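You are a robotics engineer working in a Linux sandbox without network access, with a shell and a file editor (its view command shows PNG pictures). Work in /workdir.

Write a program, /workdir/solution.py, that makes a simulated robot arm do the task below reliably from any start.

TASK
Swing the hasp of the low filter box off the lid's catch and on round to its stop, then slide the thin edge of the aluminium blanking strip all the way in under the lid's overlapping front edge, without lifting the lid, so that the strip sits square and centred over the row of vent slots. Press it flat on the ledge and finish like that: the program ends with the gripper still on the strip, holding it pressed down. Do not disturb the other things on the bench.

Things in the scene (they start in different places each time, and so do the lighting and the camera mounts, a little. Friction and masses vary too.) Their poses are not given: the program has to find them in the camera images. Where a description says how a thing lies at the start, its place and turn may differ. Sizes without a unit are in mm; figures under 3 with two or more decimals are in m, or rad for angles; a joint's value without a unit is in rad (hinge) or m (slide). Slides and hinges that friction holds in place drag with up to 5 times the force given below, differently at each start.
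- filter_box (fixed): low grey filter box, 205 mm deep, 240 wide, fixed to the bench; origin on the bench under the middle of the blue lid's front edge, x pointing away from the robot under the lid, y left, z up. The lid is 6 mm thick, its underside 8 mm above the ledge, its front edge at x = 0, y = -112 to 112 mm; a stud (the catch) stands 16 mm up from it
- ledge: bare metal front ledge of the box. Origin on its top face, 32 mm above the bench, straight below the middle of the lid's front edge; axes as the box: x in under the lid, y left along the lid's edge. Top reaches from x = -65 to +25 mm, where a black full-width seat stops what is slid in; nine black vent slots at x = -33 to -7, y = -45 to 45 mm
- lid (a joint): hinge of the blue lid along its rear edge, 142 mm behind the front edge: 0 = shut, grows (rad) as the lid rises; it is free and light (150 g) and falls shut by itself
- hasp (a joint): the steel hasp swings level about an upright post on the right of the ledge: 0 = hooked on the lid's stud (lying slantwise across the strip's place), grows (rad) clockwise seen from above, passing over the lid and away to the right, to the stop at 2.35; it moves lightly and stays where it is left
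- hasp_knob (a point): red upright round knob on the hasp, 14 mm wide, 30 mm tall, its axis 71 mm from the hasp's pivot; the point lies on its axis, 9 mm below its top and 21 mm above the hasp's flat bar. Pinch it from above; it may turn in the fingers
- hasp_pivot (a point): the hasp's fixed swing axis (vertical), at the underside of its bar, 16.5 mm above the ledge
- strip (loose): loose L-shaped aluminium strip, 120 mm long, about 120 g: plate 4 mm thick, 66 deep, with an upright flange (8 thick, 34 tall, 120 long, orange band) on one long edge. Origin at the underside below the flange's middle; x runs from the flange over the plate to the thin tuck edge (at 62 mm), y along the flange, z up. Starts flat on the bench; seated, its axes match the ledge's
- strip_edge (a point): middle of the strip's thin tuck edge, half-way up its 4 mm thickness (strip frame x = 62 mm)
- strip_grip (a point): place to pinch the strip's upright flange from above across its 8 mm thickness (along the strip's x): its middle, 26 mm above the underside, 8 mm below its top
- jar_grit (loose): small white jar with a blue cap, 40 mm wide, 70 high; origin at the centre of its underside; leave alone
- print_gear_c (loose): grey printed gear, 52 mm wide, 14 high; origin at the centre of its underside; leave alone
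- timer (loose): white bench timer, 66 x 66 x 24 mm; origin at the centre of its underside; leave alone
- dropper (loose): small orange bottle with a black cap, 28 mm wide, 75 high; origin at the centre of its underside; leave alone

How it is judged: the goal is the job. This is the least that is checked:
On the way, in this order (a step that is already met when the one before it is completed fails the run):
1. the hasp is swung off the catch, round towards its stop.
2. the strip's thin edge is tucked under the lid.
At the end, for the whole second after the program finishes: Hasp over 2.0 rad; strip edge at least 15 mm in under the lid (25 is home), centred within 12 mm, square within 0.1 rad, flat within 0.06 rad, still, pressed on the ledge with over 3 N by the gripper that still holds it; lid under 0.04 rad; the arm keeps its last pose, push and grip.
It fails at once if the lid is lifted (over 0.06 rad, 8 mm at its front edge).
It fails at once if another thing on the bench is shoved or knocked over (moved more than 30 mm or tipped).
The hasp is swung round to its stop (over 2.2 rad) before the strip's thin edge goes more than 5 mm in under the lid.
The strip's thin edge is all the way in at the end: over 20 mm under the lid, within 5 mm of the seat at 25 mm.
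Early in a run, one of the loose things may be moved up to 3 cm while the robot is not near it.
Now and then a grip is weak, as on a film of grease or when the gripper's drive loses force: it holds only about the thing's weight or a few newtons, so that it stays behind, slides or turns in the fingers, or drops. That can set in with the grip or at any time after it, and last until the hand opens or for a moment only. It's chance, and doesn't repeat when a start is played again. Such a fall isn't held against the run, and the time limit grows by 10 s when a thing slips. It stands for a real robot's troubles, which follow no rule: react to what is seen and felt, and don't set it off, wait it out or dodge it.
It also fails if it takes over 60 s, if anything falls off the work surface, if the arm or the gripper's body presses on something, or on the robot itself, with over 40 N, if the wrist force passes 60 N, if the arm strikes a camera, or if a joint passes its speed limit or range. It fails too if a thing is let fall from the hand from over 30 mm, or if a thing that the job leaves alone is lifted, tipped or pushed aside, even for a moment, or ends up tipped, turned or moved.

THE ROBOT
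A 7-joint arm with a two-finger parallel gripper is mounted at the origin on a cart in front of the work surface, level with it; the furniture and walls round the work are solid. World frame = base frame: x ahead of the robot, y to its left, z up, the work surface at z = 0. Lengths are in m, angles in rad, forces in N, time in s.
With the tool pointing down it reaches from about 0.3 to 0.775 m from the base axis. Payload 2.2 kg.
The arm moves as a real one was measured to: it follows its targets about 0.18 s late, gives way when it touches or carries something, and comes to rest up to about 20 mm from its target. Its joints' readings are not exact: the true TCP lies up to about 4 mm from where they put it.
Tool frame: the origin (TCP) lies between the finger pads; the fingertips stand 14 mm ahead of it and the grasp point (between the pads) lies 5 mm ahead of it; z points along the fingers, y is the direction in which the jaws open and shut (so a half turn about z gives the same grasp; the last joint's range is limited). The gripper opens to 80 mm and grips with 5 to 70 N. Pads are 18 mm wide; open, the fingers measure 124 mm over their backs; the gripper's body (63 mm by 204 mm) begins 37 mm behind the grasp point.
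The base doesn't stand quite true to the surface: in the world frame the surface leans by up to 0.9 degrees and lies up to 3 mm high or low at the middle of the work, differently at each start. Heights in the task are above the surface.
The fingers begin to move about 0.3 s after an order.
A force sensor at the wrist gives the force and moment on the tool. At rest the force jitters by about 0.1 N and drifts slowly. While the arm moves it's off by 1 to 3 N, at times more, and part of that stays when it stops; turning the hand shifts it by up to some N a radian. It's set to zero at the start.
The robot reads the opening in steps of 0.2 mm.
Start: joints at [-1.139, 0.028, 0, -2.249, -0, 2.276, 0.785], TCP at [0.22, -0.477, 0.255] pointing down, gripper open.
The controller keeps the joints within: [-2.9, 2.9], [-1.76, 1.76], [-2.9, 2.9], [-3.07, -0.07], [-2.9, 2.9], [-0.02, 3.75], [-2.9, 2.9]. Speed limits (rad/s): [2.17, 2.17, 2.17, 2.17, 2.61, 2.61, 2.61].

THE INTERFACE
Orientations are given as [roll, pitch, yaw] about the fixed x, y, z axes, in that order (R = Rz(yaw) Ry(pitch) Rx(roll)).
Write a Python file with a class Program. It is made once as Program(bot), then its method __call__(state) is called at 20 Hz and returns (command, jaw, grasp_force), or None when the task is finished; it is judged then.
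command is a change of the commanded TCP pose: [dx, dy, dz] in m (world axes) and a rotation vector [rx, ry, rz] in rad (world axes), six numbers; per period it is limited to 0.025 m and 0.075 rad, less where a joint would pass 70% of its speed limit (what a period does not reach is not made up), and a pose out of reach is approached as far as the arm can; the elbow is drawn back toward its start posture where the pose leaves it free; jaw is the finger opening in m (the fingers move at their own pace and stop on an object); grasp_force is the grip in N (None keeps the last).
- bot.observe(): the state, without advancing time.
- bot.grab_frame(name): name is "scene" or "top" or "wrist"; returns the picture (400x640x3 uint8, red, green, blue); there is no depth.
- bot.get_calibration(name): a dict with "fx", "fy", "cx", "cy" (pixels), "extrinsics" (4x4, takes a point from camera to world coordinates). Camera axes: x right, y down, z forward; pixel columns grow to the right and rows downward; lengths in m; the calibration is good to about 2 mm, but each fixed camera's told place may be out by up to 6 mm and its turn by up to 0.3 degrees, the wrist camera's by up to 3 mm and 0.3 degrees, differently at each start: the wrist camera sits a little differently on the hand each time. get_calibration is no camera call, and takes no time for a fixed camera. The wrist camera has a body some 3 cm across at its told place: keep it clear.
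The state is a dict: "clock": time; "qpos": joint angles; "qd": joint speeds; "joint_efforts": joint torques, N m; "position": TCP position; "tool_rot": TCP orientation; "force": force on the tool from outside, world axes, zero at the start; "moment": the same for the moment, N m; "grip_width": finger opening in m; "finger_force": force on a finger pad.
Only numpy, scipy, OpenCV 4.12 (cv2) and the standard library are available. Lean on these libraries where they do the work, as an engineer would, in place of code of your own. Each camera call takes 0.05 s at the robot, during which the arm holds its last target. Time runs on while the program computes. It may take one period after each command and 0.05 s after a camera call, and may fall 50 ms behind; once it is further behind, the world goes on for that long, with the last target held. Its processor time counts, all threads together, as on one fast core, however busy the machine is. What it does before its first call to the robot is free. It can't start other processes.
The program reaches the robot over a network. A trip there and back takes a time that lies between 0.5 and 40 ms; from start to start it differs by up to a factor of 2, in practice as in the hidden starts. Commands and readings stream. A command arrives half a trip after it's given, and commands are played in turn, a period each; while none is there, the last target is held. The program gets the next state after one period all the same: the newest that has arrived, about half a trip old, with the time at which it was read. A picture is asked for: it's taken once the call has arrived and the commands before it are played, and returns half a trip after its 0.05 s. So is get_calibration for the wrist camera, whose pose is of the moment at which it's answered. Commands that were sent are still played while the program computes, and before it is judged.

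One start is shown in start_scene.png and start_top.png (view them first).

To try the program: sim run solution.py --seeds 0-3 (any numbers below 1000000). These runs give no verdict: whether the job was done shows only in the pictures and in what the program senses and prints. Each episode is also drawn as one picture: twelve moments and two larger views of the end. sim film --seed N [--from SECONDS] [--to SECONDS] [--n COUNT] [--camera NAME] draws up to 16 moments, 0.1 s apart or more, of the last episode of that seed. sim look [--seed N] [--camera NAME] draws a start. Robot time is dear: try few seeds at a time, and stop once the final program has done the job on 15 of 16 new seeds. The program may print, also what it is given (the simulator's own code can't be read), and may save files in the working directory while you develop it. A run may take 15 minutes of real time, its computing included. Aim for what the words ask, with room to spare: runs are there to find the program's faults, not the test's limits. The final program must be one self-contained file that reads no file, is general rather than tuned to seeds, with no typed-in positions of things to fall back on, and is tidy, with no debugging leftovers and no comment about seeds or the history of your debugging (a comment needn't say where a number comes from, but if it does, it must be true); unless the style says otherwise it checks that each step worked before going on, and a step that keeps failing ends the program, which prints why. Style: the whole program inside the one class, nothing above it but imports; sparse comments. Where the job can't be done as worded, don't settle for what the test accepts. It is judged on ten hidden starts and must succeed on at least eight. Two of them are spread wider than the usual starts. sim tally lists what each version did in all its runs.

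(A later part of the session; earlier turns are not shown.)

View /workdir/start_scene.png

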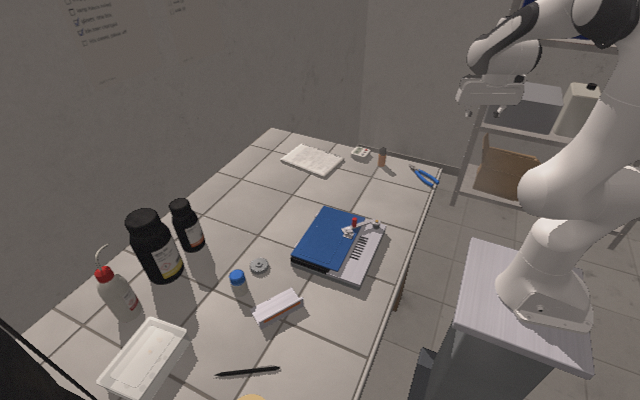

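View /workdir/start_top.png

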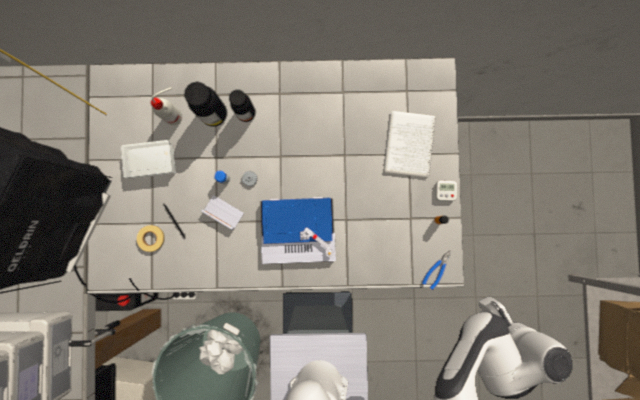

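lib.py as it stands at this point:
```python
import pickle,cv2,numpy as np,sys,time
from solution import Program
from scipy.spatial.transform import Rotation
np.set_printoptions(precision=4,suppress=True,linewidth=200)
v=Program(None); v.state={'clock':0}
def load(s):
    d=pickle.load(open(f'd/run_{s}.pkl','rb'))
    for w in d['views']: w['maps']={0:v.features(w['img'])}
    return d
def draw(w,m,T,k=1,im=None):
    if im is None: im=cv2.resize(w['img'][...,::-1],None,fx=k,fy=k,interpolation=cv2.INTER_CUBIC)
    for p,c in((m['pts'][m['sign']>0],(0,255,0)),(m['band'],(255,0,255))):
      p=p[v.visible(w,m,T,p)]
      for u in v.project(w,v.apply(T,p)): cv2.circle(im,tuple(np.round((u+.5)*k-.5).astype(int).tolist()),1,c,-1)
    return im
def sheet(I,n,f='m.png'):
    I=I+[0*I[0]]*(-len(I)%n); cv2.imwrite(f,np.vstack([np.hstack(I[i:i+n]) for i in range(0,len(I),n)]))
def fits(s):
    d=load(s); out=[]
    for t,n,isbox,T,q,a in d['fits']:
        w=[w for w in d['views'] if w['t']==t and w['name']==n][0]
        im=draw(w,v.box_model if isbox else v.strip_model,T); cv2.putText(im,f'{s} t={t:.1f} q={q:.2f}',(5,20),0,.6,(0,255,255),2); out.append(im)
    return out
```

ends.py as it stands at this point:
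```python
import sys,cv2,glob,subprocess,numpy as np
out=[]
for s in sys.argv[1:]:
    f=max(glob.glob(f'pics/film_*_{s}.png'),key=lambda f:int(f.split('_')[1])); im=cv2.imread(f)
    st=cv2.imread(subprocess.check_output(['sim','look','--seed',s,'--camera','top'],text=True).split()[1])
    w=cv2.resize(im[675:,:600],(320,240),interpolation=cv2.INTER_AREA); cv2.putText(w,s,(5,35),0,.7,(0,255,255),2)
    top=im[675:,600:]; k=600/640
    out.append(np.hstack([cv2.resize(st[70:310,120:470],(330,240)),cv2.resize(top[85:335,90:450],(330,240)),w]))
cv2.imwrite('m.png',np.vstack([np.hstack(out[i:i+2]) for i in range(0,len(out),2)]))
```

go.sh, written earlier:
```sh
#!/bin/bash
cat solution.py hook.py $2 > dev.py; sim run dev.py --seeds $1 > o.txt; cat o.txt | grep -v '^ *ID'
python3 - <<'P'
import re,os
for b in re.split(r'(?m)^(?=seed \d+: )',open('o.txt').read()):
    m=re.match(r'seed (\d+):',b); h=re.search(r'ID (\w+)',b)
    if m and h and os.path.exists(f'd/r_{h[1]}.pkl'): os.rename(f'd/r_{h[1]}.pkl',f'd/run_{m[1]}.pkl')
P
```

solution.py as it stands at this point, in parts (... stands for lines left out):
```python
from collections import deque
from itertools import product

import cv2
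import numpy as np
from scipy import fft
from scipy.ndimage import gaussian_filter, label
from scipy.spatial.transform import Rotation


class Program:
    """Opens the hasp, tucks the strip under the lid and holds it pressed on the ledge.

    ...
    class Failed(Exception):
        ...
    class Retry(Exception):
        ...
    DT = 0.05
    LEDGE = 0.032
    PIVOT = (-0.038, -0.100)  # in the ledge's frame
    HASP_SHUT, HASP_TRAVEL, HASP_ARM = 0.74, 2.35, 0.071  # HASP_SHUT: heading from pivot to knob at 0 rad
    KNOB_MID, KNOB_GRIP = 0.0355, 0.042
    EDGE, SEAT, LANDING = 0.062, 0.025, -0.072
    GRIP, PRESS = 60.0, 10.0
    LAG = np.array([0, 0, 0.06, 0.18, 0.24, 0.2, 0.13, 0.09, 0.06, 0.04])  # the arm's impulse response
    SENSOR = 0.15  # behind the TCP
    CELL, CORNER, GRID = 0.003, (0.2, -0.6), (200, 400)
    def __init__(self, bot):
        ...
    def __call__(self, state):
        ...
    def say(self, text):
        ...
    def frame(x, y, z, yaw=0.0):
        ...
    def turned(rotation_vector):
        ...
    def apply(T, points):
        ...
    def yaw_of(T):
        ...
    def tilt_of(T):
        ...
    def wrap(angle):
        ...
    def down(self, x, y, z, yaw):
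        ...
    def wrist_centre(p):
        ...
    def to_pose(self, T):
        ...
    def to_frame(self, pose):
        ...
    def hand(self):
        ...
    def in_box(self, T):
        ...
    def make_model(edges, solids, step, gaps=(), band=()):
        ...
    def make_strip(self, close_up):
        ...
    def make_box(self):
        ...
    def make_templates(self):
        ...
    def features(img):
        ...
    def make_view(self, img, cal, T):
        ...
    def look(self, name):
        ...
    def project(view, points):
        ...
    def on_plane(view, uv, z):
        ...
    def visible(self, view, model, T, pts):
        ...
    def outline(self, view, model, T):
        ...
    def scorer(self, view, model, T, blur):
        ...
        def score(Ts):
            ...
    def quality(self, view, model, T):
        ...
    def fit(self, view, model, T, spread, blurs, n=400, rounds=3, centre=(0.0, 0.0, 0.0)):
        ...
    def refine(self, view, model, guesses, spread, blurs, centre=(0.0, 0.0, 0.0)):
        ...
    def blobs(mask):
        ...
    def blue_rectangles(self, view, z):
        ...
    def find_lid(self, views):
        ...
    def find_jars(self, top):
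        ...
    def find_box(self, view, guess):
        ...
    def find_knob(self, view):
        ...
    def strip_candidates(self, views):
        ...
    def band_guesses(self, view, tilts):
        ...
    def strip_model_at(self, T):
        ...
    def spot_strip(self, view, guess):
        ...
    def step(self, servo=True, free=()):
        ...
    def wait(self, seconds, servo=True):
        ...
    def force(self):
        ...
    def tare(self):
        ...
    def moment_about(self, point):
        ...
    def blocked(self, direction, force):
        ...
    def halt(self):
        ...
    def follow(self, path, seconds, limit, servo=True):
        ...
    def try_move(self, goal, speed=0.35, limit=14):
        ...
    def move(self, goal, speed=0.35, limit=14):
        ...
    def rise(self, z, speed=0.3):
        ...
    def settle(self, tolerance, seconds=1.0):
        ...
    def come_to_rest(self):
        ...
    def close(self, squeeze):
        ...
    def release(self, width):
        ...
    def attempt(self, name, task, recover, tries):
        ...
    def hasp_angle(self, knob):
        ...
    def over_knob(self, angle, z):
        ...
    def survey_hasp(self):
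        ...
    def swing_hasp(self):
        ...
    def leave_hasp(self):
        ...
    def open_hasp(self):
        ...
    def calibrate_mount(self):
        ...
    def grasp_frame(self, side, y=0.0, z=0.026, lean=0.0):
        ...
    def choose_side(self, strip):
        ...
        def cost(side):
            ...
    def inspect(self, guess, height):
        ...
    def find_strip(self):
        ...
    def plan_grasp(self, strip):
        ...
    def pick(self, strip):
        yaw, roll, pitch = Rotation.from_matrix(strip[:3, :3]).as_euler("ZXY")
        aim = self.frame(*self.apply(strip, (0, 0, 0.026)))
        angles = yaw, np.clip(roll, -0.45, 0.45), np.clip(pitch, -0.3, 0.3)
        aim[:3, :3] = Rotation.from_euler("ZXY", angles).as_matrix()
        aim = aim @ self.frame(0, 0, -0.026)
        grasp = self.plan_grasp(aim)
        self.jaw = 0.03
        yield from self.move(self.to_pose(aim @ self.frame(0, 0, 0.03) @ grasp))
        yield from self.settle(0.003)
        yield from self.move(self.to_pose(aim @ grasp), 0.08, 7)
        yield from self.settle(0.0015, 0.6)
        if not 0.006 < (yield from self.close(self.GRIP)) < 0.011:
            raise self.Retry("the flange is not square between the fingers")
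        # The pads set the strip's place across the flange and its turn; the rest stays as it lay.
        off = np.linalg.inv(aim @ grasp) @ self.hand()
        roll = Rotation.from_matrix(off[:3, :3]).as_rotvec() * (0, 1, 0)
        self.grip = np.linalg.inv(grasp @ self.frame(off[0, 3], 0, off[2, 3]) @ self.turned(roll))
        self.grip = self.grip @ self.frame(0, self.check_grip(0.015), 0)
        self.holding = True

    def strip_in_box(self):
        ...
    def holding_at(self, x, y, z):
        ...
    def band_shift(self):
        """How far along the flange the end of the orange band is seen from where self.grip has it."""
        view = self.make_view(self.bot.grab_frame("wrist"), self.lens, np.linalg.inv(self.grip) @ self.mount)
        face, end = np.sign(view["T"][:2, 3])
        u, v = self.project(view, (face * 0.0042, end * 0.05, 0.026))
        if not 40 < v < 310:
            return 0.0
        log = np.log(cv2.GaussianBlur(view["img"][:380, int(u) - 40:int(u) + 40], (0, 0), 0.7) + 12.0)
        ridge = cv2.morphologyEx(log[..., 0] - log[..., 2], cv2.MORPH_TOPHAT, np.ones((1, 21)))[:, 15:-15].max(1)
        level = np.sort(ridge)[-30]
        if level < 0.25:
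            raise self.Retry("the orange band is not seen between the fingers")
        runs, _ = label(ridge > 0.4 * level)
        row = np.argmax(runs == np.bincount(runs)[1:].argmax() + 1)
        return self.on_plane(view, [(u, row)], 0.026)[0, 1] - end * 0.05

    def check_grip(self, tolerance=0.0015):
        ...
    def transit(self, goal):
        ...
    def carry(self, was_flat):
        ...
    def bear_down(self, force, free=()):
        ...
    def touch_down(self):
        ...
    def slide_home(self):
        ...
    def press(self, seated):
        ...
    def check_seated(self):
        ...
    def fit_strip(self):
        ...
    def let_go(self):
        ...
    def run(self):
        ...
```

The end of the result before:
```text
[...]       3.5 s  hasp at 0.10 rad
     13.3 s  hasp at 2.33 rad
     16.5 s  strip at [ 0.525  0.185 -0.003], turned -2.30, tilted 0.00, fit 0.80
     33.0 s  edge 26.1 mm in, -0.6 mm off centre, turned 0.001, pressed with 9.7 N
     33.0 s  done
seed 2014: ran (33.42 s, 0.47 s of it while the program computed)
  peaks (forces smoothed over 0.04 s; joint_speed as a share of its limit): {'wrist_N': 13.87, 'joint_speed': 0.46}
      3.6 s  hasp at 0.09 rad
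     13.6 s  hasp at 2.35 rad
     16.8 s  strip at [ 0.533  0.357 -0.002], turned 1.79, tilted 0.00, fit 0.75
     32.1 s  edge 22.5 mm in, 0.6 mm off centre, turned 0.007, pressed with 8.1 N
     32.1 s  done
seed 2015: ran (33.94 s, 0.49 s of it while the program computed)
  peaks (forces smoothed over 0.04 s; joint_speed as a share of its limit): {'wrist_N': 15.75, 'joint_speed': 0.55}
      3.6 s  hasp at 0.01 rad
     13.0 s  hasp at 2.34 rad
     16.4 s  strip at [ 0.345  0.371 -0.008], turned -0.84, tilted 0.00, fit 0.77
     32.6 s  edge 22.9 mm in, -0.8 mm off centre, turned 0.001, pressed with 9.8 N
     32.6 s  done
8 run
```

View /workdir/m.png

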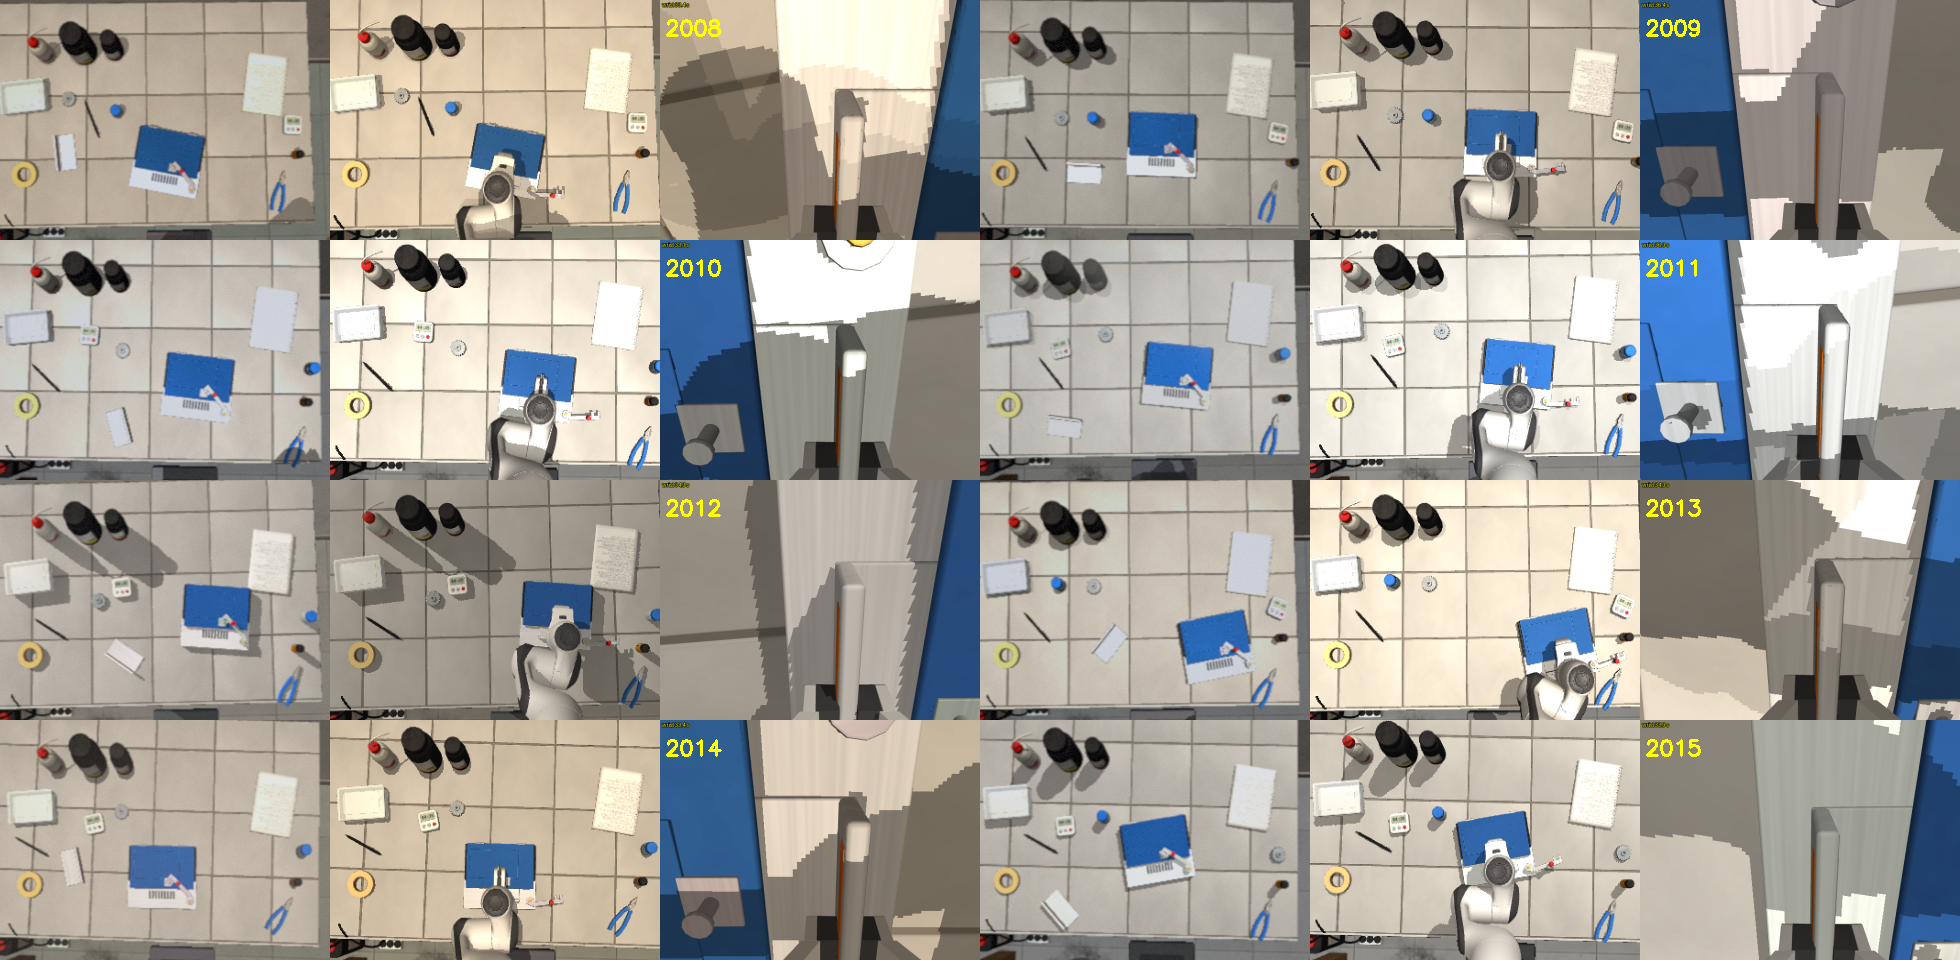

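```bash
cd /workdir; cat > band.py <<'E'


_B3 = Program
class Program(_B3):
    def make_view(s,img,cal,T):
        v=super().make_view(img,cal,T)
        if cal is getattr(s,'lens',None): s._views.append(dict(v,name='band',t=s.state['clock']))
        return v
    def let_go(s):
        raise s.Failed('dev stop'); yield
    def touch_down(s):
        raise s.Failed('dev stop'); yield
E
./go.sh 2000 band.py | tail -6; cat > t9.py <<'E'
from lib import *
out=[]
for w in load(2000)['views']:
    if w['name']!='band': continue
    face,end=np.sign(w['T'][:2,3]); u,vv=v.project(w,(face*.0042,end*.05,.026))
    log=np.log(cv2.GaussianBlur(w['img'][:380,int(u)-40:int(u)+40],(0,0),.7)+12.)
    R=cv2.morphologyEx(log[...,0]-log[...,2],cv2.MORPH_TOPHAT,np.ones((1,21)))[:,15:-15]; r=R.max(1)
    print(round(w['t'],1),round(u),round(vv),np.sort(r)[-30].round(2),r[170:380:5].round(2))
    out.append(cv2.resize(w['img'][140:,int(u)-40:int(u)+40,::-1],None,fx=3,fy=3))
sheet(out,len(out))
E
python3 t9.py
```

View /workdir/m.png

```text
     17.6 s  strip at [ 0.46   0.315 -0.003], turned 0.13, tilted 0.00, fit 0.72
     21.9 s  fitting the strip: the strip is out of place in the fingers, its band by 14.2 mm
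    Stopped at 21.9 s: dev stop
    shifts [-11.7, 14.2] torque [ 0.09312398 -0.03469403  0.01110187]
seed 2000 drawn, picture: /workdir/pics/film_88_2000.png
1 run
20.7 357 203 0.71 [0.02 0.03 0.02 0.02 0.18 0.33 0.32 0.46 0.46 0.45 0.4  0.42 0.41 0.44 0.43 0.34 0.28 0.3  0.44 0.47 0.54 0.41 0.46 0.48 0.53 0.54 0.61 0.63 0.63 0.65 0.7  0.69 0.7  0.7  0.7  0.75 0.74 0.73 0.72
 0.75 0.71 0.6 ]
21.9 355 252 0.71 [0.01 0.01 0.02 0.01 0.21 0.37 0.38 0.52 0.52 0.5  0.45 0.44 0.44 0.46 0.47 0.32 0.29 0.48 0.46 0.49 0.54 0.58 0.46 0.49 0.51 0.54 0.58 0.59 0.63 0.68 0.66 0.66 0.67 0.69 0.71 0.7  0.74 0.75 0.71
 0.72 0.69 0.61]
```

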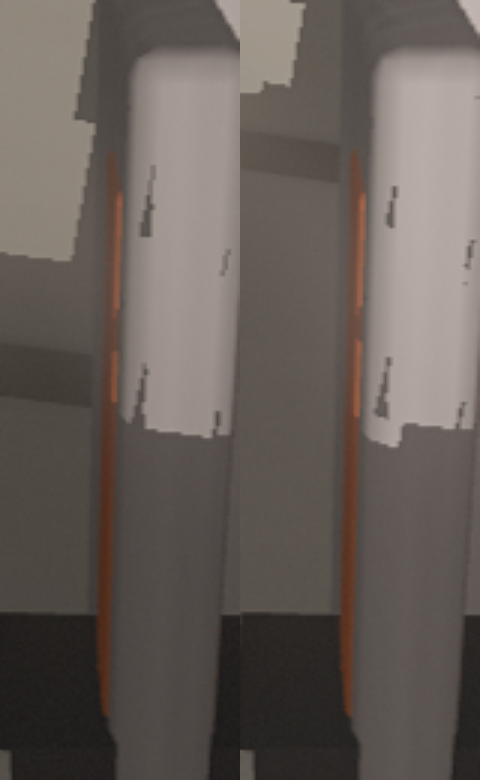

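```bash
cd /workdir; cp solution.py old.py; python3 - <<'E'
s=open('solution.py').read()
def rep(a,b):
    global s
    assert s.count(a)==1,(s.count(a),a); s=s.replace(a,b)
rep("""np.ones((1, 21)))[:, 15:-15].max(1)
""","""np.ones((1, 21)))
        column = 15 + ridge[:, 15:-15].sum(0).argmax()
        ridge = grey_closing(ridge[:, column - 8:column + 9].max(1), 25)
""")
rep("ridge > 0.4 * level","ridge > 0.27 * level")
rep("import gaussian_filter, label","import gaussian_filter, grey_closing, label")
rep("self.check_grip(0.015)","self.check_grip(0.01)")
open('solution.py','w').write(s)
E
cat > t10.py <<'E'
from lib import *
import old,glob
o=old.Program(None)
class B:
    def grab_frame(s,n): return s.img
b=B(); v.bot=o.bot=b
def both(w):
    r=[]
    for p in(o,v):
        b.img=w['img']; p.make_view=lambda *a:w; p.lens=p.mount=p.grip=np.eye(4)
        try: r.append(round(p.band_shift()*1e3,1))
        except Exception as e: r.append(str(e)[:20])
    return r
for f in sorted(glob.glob('d/run_*.pkl')):
    d=pickle.load(open(f,'rb')); res=[]
    for w in d['views']:
        if w['name']=='band': res.append(both(w))
    S=[x[5][0][0] for x in d['fits'] if not x[2] and len(x[5][0])==3]
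    W=[(w,x[5][0][0]) for x in d['fits'] if not x[2] and len(x[5][0])==3 for w in d['views'] if w['t']==x[0]]
    if d.get('grip') is not None and d['log'][-1]['finger_force']>30 and '2000' not in f:
        w=d['views'][-3]; W.append((w,w['hand']@d['grip']))
    for w,T in W: res.append(both(dict(w,T=np.linalg.inv(T)@w['T'],P=w['P']@T)))
    if res: print(f,[[float(y) if not isinstance(y,str) else y for y in x] for x in res])
E
python3 t10.py
```

```text
d/run_1.pkl [[2.2, 2.4]]
d/run_106.pkl [[-0.0, -0.2]]
d/run_107.pkl [[-0.0, 0.2]]
d/run_108.pkl [['the orange band is n', 'the orange band is n'], [-0.2, -0.0]]
d/run_109.pkl [[0.0, 0.2]]
d/run_11.pkl [[2.3, 2.6]]
d/run_110.pkl [[0.2, 0.2]]
d/run_111.pkl [['the orange band is n', 'the orange band is n'], ['the orange band is n', 'the orange band is n'], [-0.0, -0.0]]
d/run_2.pkl [[-1.9, -1.9]]
d/run_20.pkl [[-1.4, -1.6], [-1.6, -1.6], [2.7, 2.4], [2.7, 2.4], [4.3, 4.3], [4.3, 4.3], [4.3, 4.3], [4.8, 4.8]]
d/run_2000.pkl [[-11.7, 2.6], [14.2, 14.5]]
d/run_24.pkl [[1.6, 1.6]]
d/run_25.pkl [[-1.6, -1.9]]
d/run_32.pkl [[-1.6, -1.8]]
d/run_39.pkl [['the orange band is n', 'the orange band is n'], [0.0, 0.0]]
```

```bash
cd /workdir; sim run solution.py --seeds 3000-3007 | grep -v 'box at\|printed\|drawn'; python3 ends.py $(seq 3000 3007)
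```

View /workdir/m.png

```text
seed 3000: ran (41.84 s, 0.57 s of it while the program computed)
  peaks (forces smoothed over 0.04 s; joint_speed as a share of its limit): {'wrist_N': 13.42, 'joint_speed': 0.4}
      3.3 s  hasp at 0.02 rad
     13.9 s  hasp at 2.35 rad
     17.6 s  strip at [ 0.462  0.218 -0.009], turned 2.38, tilted 0.00, fit 0.76
     27.4 s  fitting the strip: the grip has gone weak
     31.4 s  strip at [ 0.379 -0.158  0.022], turned -0.17, tilted 0.00, fit 0.72
     40.5 s  edge 23.9 mm in, -0.1 mm off centre, turned 0.001, pressed with 10.5 N
     40.5 s  done
seed 3001: ran (35.1 s, 0.45 s of it while the program computed)
  peaks (forces smoothed over 0.04 s; joint_speed as a share of its limit): {'wrist_N': 16.94, 'joint_speed': 0.47}
      3.4 s  hasp at 0.00 rad
     13.0 s  hasp at 2.34 rad
     16.5 s  strip at [0.428 0.426 0.005], turned -1.15, tilted 0.00, fit 0.82
     33.8 s  edge 23.7 mm in, -0.7 mm off centre, turned 0.002, pressed with 9.9 N
     33.8 s  done
seed 3002: ran (36.23 s, 0.48 s of it while the program computed)
  peaks (forces smoothed over 0.04 s; joint_speed as a share of its limit): {'wrist_N': 11.43, 'joint_speed': 0.4}
      3.4 s  hasp at 0.01 rad
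     13.3 s  hasp at 2.35 rad
     16.9 s  strip at [ 0.526  0.388 -0.005], turned 1.86, tilted 0.00, fit 0.82
     34.9 s  edge 23.4 mm in, 0.5 mm off centre, turned -0.004, pressed with 11.6 N
     34.9 s  done
seed 3003: ran (33.08 s, 0.47 s of it while the program computed)
  peaks (forces smoothed over 0.04 s; joint_speed as a share of its limit): {'wrist_N': 16.14, 'joint_speed': 0.42}
      3.5 s  hasp at 0.01 rad
     12.8 s  hasp at 2.35 rad
     16.2 s  strip at [ 0.66   0.232 -0.004], turned 1.51, tilted 0.00, fit 0.79
     31.8 s  edge 23.6 mm in, -0.7 mm off centre, turned -0.000, pressed with 9.7 N
     31.8 s  done
seed 3004: ran (35.55 s, 0.45 s of it while the program computed)
  peaks (forces smoothed over 0.04 s; joint_speed as a share of its limit): {'wrist_N': 15.75, 'joint_speed': 0.46}
      3.6 s  hasp at 0.01 rad
     13.2 s  hasp at 2.35 rad
     16.9 s  strip at [ 0.516  0.221 -0.003], turned 2.40, tilted 0.00, fit 0.79
     34.2 s  edge 22.5 mm in, -0.6 mm off centre, turned -0.001, pressed with 9.7 N
     34.2 s  done
seed 3005: ran (34.48 s, 0.48 s of it while the program computed)
  peaks (forces smoothed over 0.04 s; joint_speed as a share of its limit): {'wrist_N': 16.49, 'joint_speed': 0.48}
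      3.5 s  hasp at 0.09 rad
     13.2 s  hasp at 2.34 rad
     16.4 s  strip at [0.631 0.221 0.003], turned 1.72, tilted 0.00, fit 0.81
     33.2 s  edge 24.7 mm in, -0.2 mm off centre, turned 0.001, pressed with 9.9 N
     33.2 s  done
seed 3006: ran (32.56 s, 0.47 s of it while the program computed)
  peaks (forces smoothed over 0.04 s; joint_speed as a share of its limit): {'wrist_N': 16.85, 'joint_speed': 0.36}
      3.3 s  hasp at 0.00 rad
     13.1 s  hasp at 2.35 rad
     16.4 s  strip at [ 0.517  0.218 -0.001], turned 0.04, tilted 0.00, fit 0.76
     31.2 s  edge 24.3 mm in, -0.1 mm off centre, turned -0.001, pressed with 10.1 N
     31.2 s  done
seed 3007: ran (33.15 s, 0.46 s of it while the program computed)
  peaks (forces smoothed over 0.04 s; joint_speed as a share of its limit): {'wrist_N': 15.68, 'joint_speed': 0.39}
      3.4 s  hasp at 0.03 rad
     13.4 s  hasp at 2.35 rad
     16.6 s  strip at [ 0.558  0.33  -0.007], turned 0.79, tilted 0.00, fit 0.81
     31.8 s  edge 23.4 mm in, 0.1 mm off centre, turned 0.000, pressed with 9.9 N
     31.8 s  done
8 run
```

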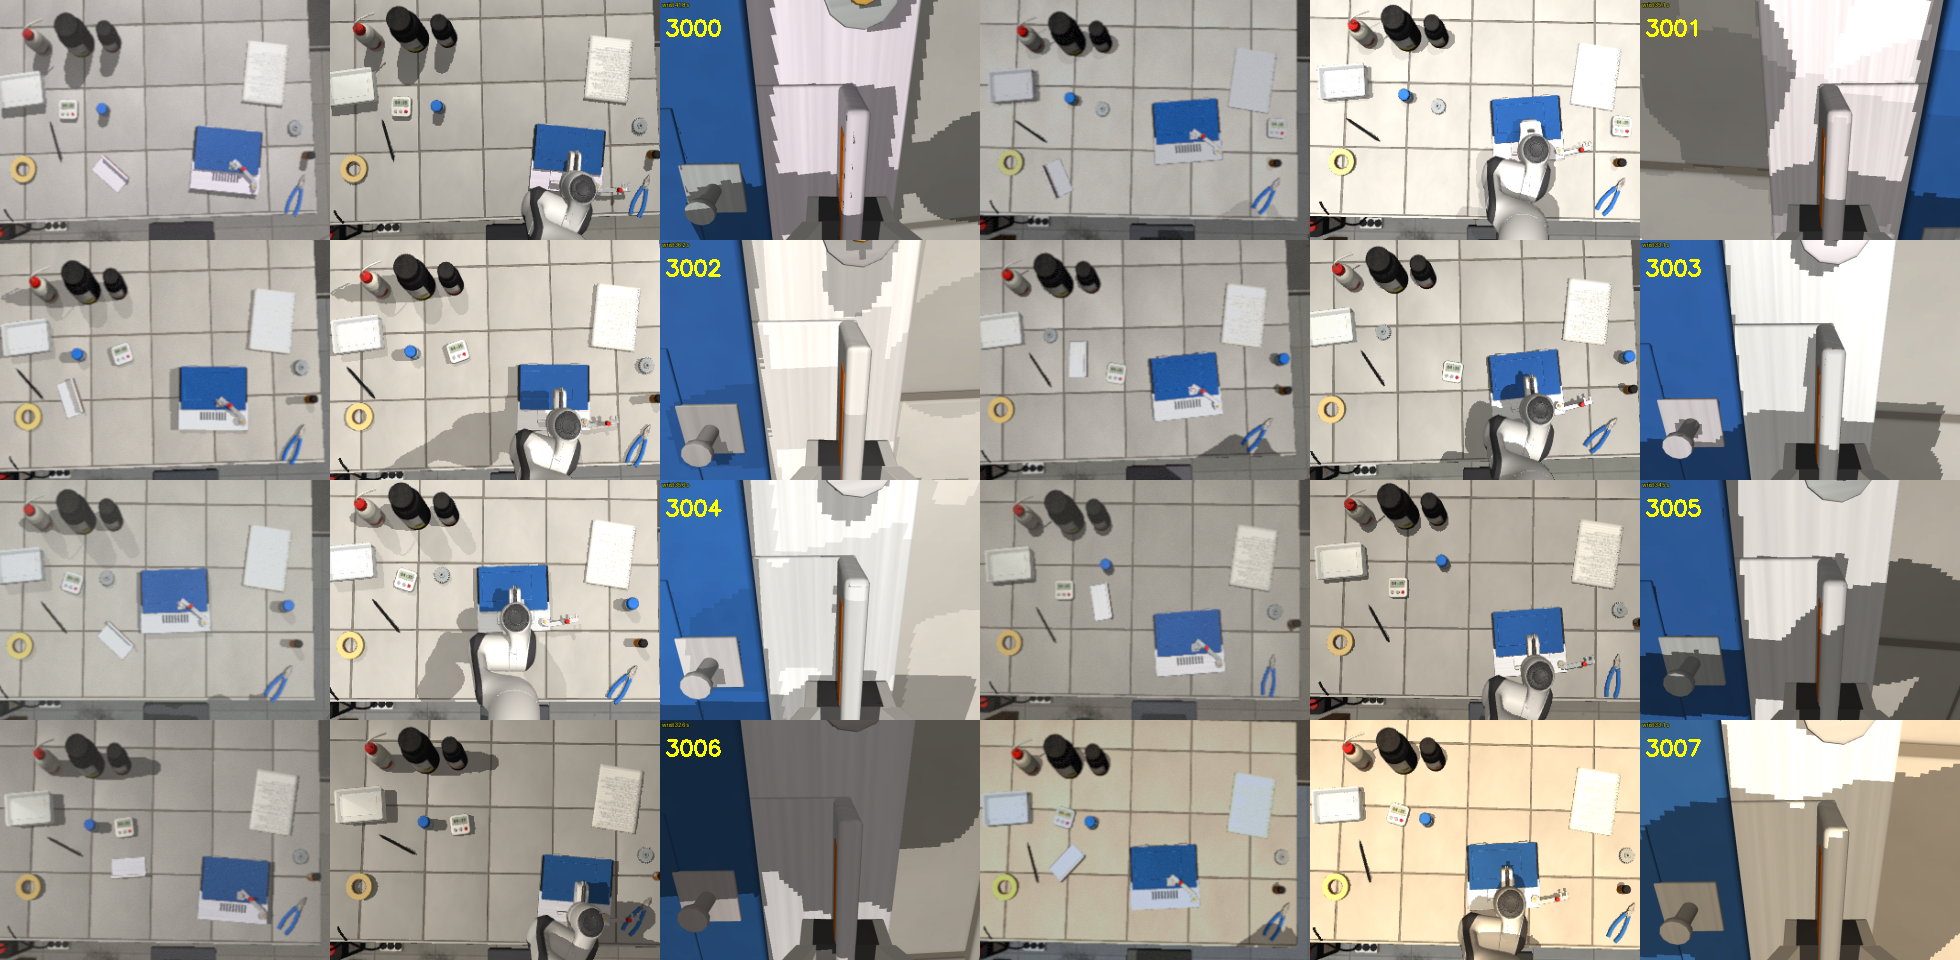

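```bash
cd /workdir; sim run solution.py --seeds 3008-3015 | grep -v 'box at\|printed\|drawn'; python3 ends.py $(seq 3008 3015); sim tally | tail -8; sed -n 320,605p solution.py | grep -n '#\|"""' ; awk 'length>120' solution.py; python3 -m pyflakes solution.py 2>&1 | head -3
```

View /workdir/m.png

```text
seed 3008: ran (35.25 s, 0.52 s of it while the program computed)
  peaks (forces smoothed over 0.04 s; joint_speed as a share of its limit): {'wrist_N': 17.08, 'joint_speed': 0.5}
      3.7 s  hasp at -0.01 rad
     13.3 s  hasp at 2.35 rad
     16.2 s  strip at [ 0.454  0.306 -0.002], turned -2.35, tilted 0.00, fit 0.77
     33.9 s  edge 22.5 mm in, 1.4 mm off centre, turned 0.004, pressed with 8.8 N
     33.9 s  done
seed 3009: ran (32.28 s, 0.48 s of it while the program computed)
  peaks (forces smoothed over 0.04 s; joint_speed as a share of its limit): {'wrist_N': 17.46, 'joint_speed': 0.37}
      3.4 s  hasp at 0.02 rad
     13.0 s  hasp at 2.35 rad
     15.8 s  strip at [ 0.406  0.123 -0.003], turned 0.58, tilted 0.00, fit 0.76
     31.0 s  edge 22.2 mm in, -0.5 mm off centre, turned 0.001, pressed with 9.9 N
     31.0 s  done
seed 3010: ran (34.45 s, 0.5 s of it while the program computed)
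  peaks (forces smoothed over 0.04 s; joint_speed as a share of its limit): {'wrist_N': 17.73, 'joint_speed': 0.37}
      3.3 s  hasp at 0.05 rad
     13.6 s  hasp at 2.35 rad
     17.4 s  strip at [ 0.54   0.292 -0.004], turned -0.64, tilted 0.00, fit 0.83
     33.1 s  edge 23.5 mm in, -0.5 mm off centre, turned -0.000, pressed with 9.7 N
     33.1 s  done
seed 3011: ran (35.53 s, 0.48 s of it while the program computed)
  peaks (forces smoothed over 0.04 s; joint_speed as a share of its limit): {'wrist_N': 13.05, 'joint_speed': 0.49}
      3.6 s  hasp at 0.04 rad
     13.6 s  hasp at 2.35 rad
     17.7 s  strip at [ 0.529  0.238 -0.004], turned 3.12, tilted 0.00, fit 0.68
     34.2 s  edge 22.4 mm in, -1.3 mm off centre, turned 0.007, pressed with 8.9 N
     34.2 s  done
seed 3012: ran (34.51 s, 0.47 s of it while the program computed)
  peaks (forces smoothed over 0.04 s; joint_speed as a share of its limit): {'wrist_N': 16.95, 'joint_speed': 0.44}
      3.5 s  hasp at 0.09 rad
     13.1 s  hasp at 2.35 rad
     16.5 s  strip at [ 0.461  0.242 -0.001], turned 2.03, tilted 0.00, fit 0.78
     33.2 s  edge 22.6 mm in, -1.3 mm off centre, turned 0.003, pressed with 9.9 N
     33.2 s  done
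seed 3013: ran (32.92 s, 0.46 s of it while the program computed)
  peaks (forces smoothed over 0.04 s; joint_speed as a share of its limit): {'wrist_N': 17.55, 'joint_speed': 0.39}
      3.3 s  hasp at 0.12 rad
     12.9 s  hasp at 2.34 rad
     16.0 s  strip at [ 0.474  0.128 -0.003], turned 0.84, tilted 0.00, fit 0.80
     31.6 s  edge 24.2 mm in, -0.4 mm off centre, turned 0.001, pressed with 9.6 N
     31.6 s  done
seed 3014: ran (52.37 s, 0.65 s of it while the program computed)
  peaks (forces smoothed over 0.04 s; joint_speed as a share of its limit): {'wrist_N': 16.56, 'joint_speed': 0.38}
      3.5 s  hasp at 0.02 rad
     13.2 s  hasp at 2.34 rad
     16.3 s  strip at [ 0.434  0.173 -0.001], turned 1.36, tilted 0.00, fit 0.68
     32.0 s  fitting the strip: the fingers are sliding down the flange
     34.6 s  strip at [ 0.523 -0.103  0.027], turned 0.17, tilted 0.00, fit 0.76
     40.0 s  fitting the strip: the grip has gone weak
     42.7 s  strip at [ 0.511 -0.106  0.028], turned 0.15, tilted 0.00, fit 0.77
     51.1 s  edge 24.7 mm in, -0.7 mm off centre, turned -0.001, pressed with 9.9 N
     51.1 s  done
seed 3015: ran (33.38 s, 0.5 s of it while the program computed)
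  peaks (forces smoothed over 0.04 s; joint_speed as a share of its limit): {'wrist_N': 17.12, 'joint_speed': 0.38}
      3.3 s  hasp at 0.07 rad
     13.1 s  hasp at 2.34 rad
     16.5 s  strip at [0.59  0.281 0.001], turned 0.73, tilted 0.00, fit 0.77
     32.1 s  edge 24.7 mm in, -0.9 mm off centre, turned -0.003, pressed with 9.8 N
     32.1 s  done
8 run
version 12, dev.py: 1 runs, on seeds 109; peak wrist force 12 N, highest fall 49 mm, largest shift of a thing to be left alone 1 mm
version 13, dev.py: 1 runs, on seeds 110; peak wrist force 11 N, highest fall 0 mm, largest shift of a thing to be left alone 1 mm
version 14, dev.py: 1 runs, on seeds 111; peak wrist force 18 N, highest fall 0 mm, largest shift of a thing to be left alone 1 mm
version 15, dev.py: 1 runs, on seeds 110; peak wrist force 10 N, highest fall 0 mm, largest shift of a thing to be left alone 1 mm
version 16, dev.py: 2 runs, on seeds 39,109; peak wrist force 17 N, highest fall 0 mm, largest shift of a thing to be left alone 1 mm
version 17, solution.py: 16 runs, on seeds 2000-2015; peak wrist force 18 N, highest fall 1 mm, largest shift of a thing to be left alone 1 mm
version 18, dev.py: 1 runs, on seeds 2000; peak wrist force 9 N, highest fall 0 mm, largest shift of a thing to be left alone 1 mm
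version 19, solution.py as it stands: 16 runs, on seeds 3000-3015; peak wrist force 18 N, highest fall 0 mm, largest shift of a thing to be left alone 1 mm
31:        """Strip poses that would put the 100 mm orange band where the picture shows it."""
55:        """The strip's model, with the lid as an occluder where the strip lies square on the ledge."""
78:    # ---- motion
81:        """One period: PI control against the arm's lag model, except along the free directions."""
128:        """Whether the hand has stalled against this force, or has met a good deal more."""
133:        """Takes the present pose as the goal and drops any push that has built up."""
138:        """Runs along path(0..1) with smooth ramps; stops and gives False on a sudden force."""
210:    # ---- the hasp
217:        """The hand on the hasp with the jaws along its path, so that a pad pushes the knob."""
223:        """Measures the box and the hasp's angle from above."""
284:        """The box seen at two headings of the hand gives the wrist camera's sideways offset."""
```

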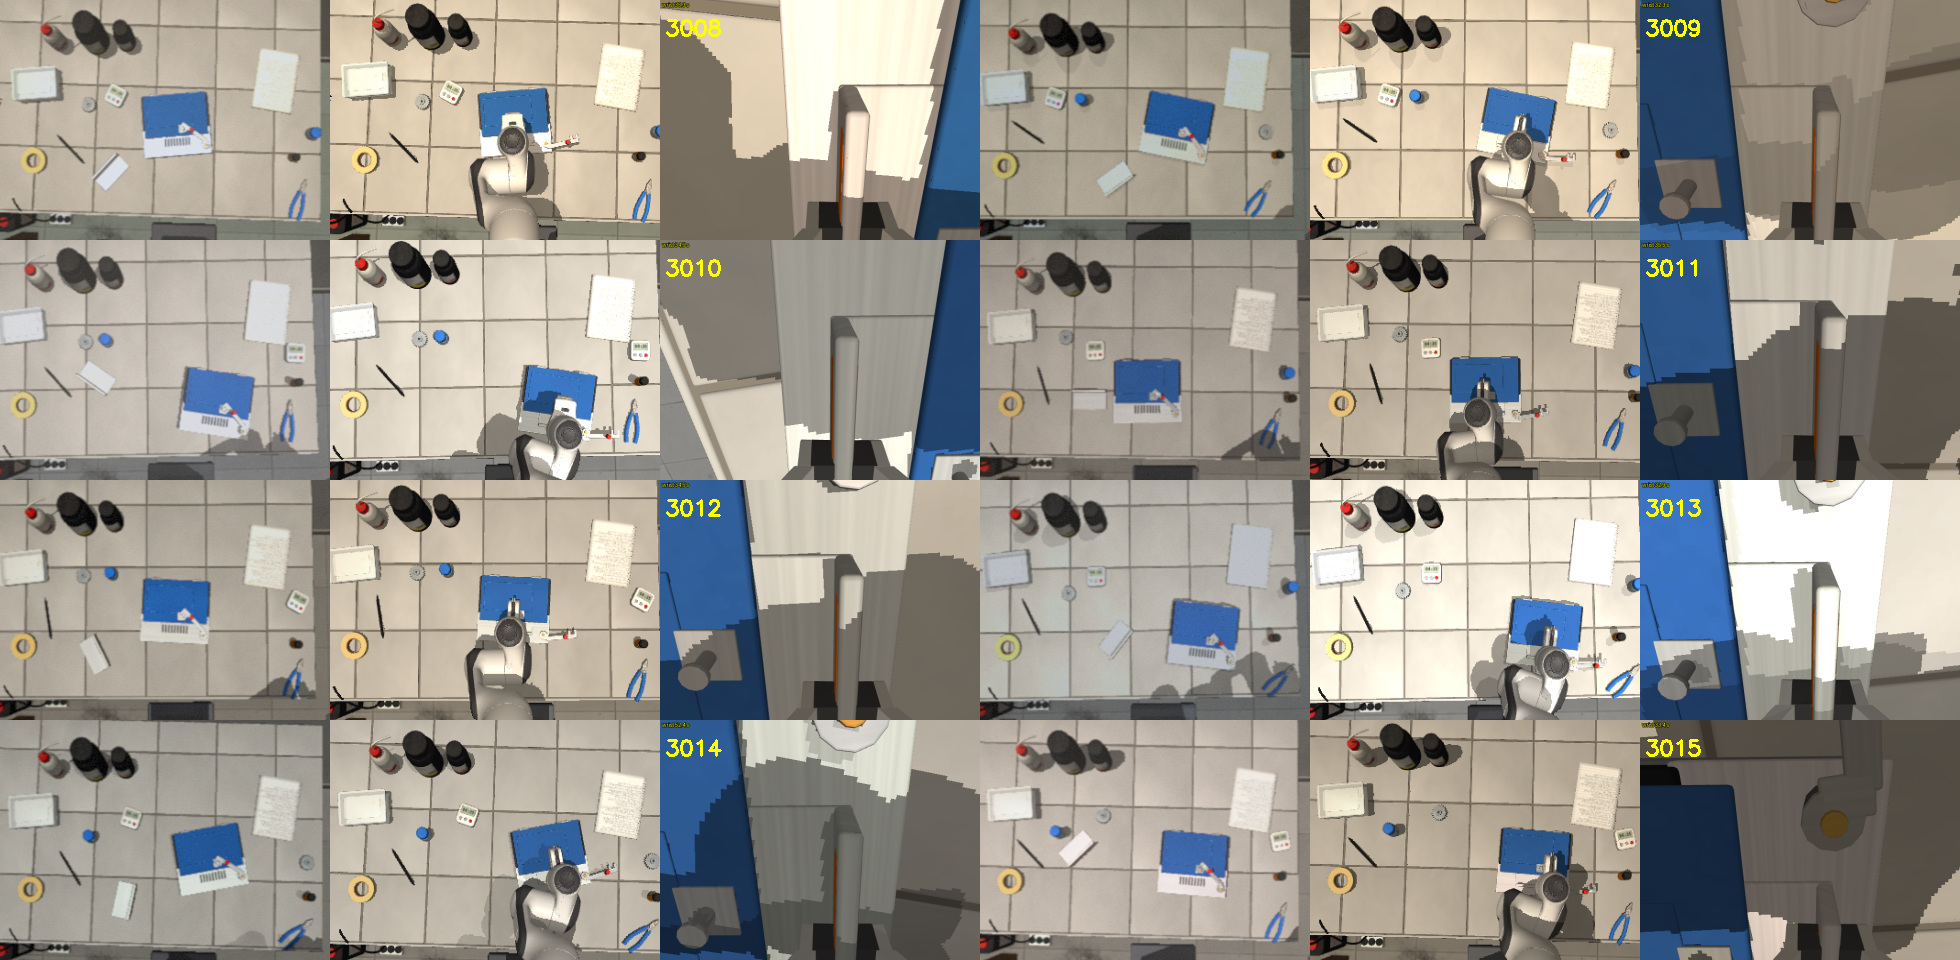

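```bash
cd /workdir; sim tally; mkdir -p dev_files; mv ex1.py ex2.py t[0-9]*.py vis.py id.py lg.py lib.py hook.py epi.py drop_*.py roll.py lost.py band.py old.py dev.py ends.py go.sh o.txt m*.png d lk dev_files/; rm -rf __pycache__; ls; wc -l solution.py
```

```text
versions 1-7: 56 runs
version 8, dev.py: 6 runs, on seeds 100-105; peak wrist force 18 N, highest fall 0 mm, largest shift of a thing to be left alone 1 mm
version 9, dev.py: 1 runs, on seeds 106; peak wrist force 15 N, highest fall 6 mm, largest shift of a thing to be left alone 1 mm
version 10, dev.py: 1 runs, on seeds 107; peak wrist force 16 N, highest fall 14 mm, largest shift of a thing to be left alone 1 mm
version 11, dev.py: 1 runs, on seeds 108; peak wrist force 18 N, highest fall 20 mm, largest shift of a thing to be left alone 1 mm
version 12, dev.py: 1 runs, on seeds 109; peak wrist force 12 N, highest fall 49 mm, largest shift of a thing to be left alone 1 mm
version 13, dev.py: 1 runs, on seeds 110; peak wrist force 11 N, highest fall 0 mm, largest shift of a thing to be left alone 1 mm
version 14, dev.py: 1 runs, on seeds 111; peak wrist force 18 N, highest fall 0 mm, largest shift of a thing to be left alone 1 mm
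version 15, dev.py: 1 runs, on seeds 110; peak wrist force 10 N, highest fall 0 mm, largest shift of a thing to be left alone 1 mm
version 16, dev.py: 2 runs, on seeds 39,109; peak wrist force 17 N, highest fall 0 mm, largest shift of a thing to be left alone 1 mm
version 17, solution.py: 16 runs, on seeds 2000-2015; peak wrist force 18 N, highest fall 1 mm, largest shift of a thing to be left alone 1 mm
version 18, dev.py: 1 runs, on seeds 2000; peak wrist force 9 N, highest fall 0 mm, largest shift of a thing to be left alone 1 mm
version 19, solution.py as it stands: 16 runs, on seeds 3000-3015; peak wrist force 18 N, highest fall 0 mm, largest shift of a thing to be left alone 1 mm
dev_files
pics
solution.py
start_scene.png
start_top.png
881 solution.py
```

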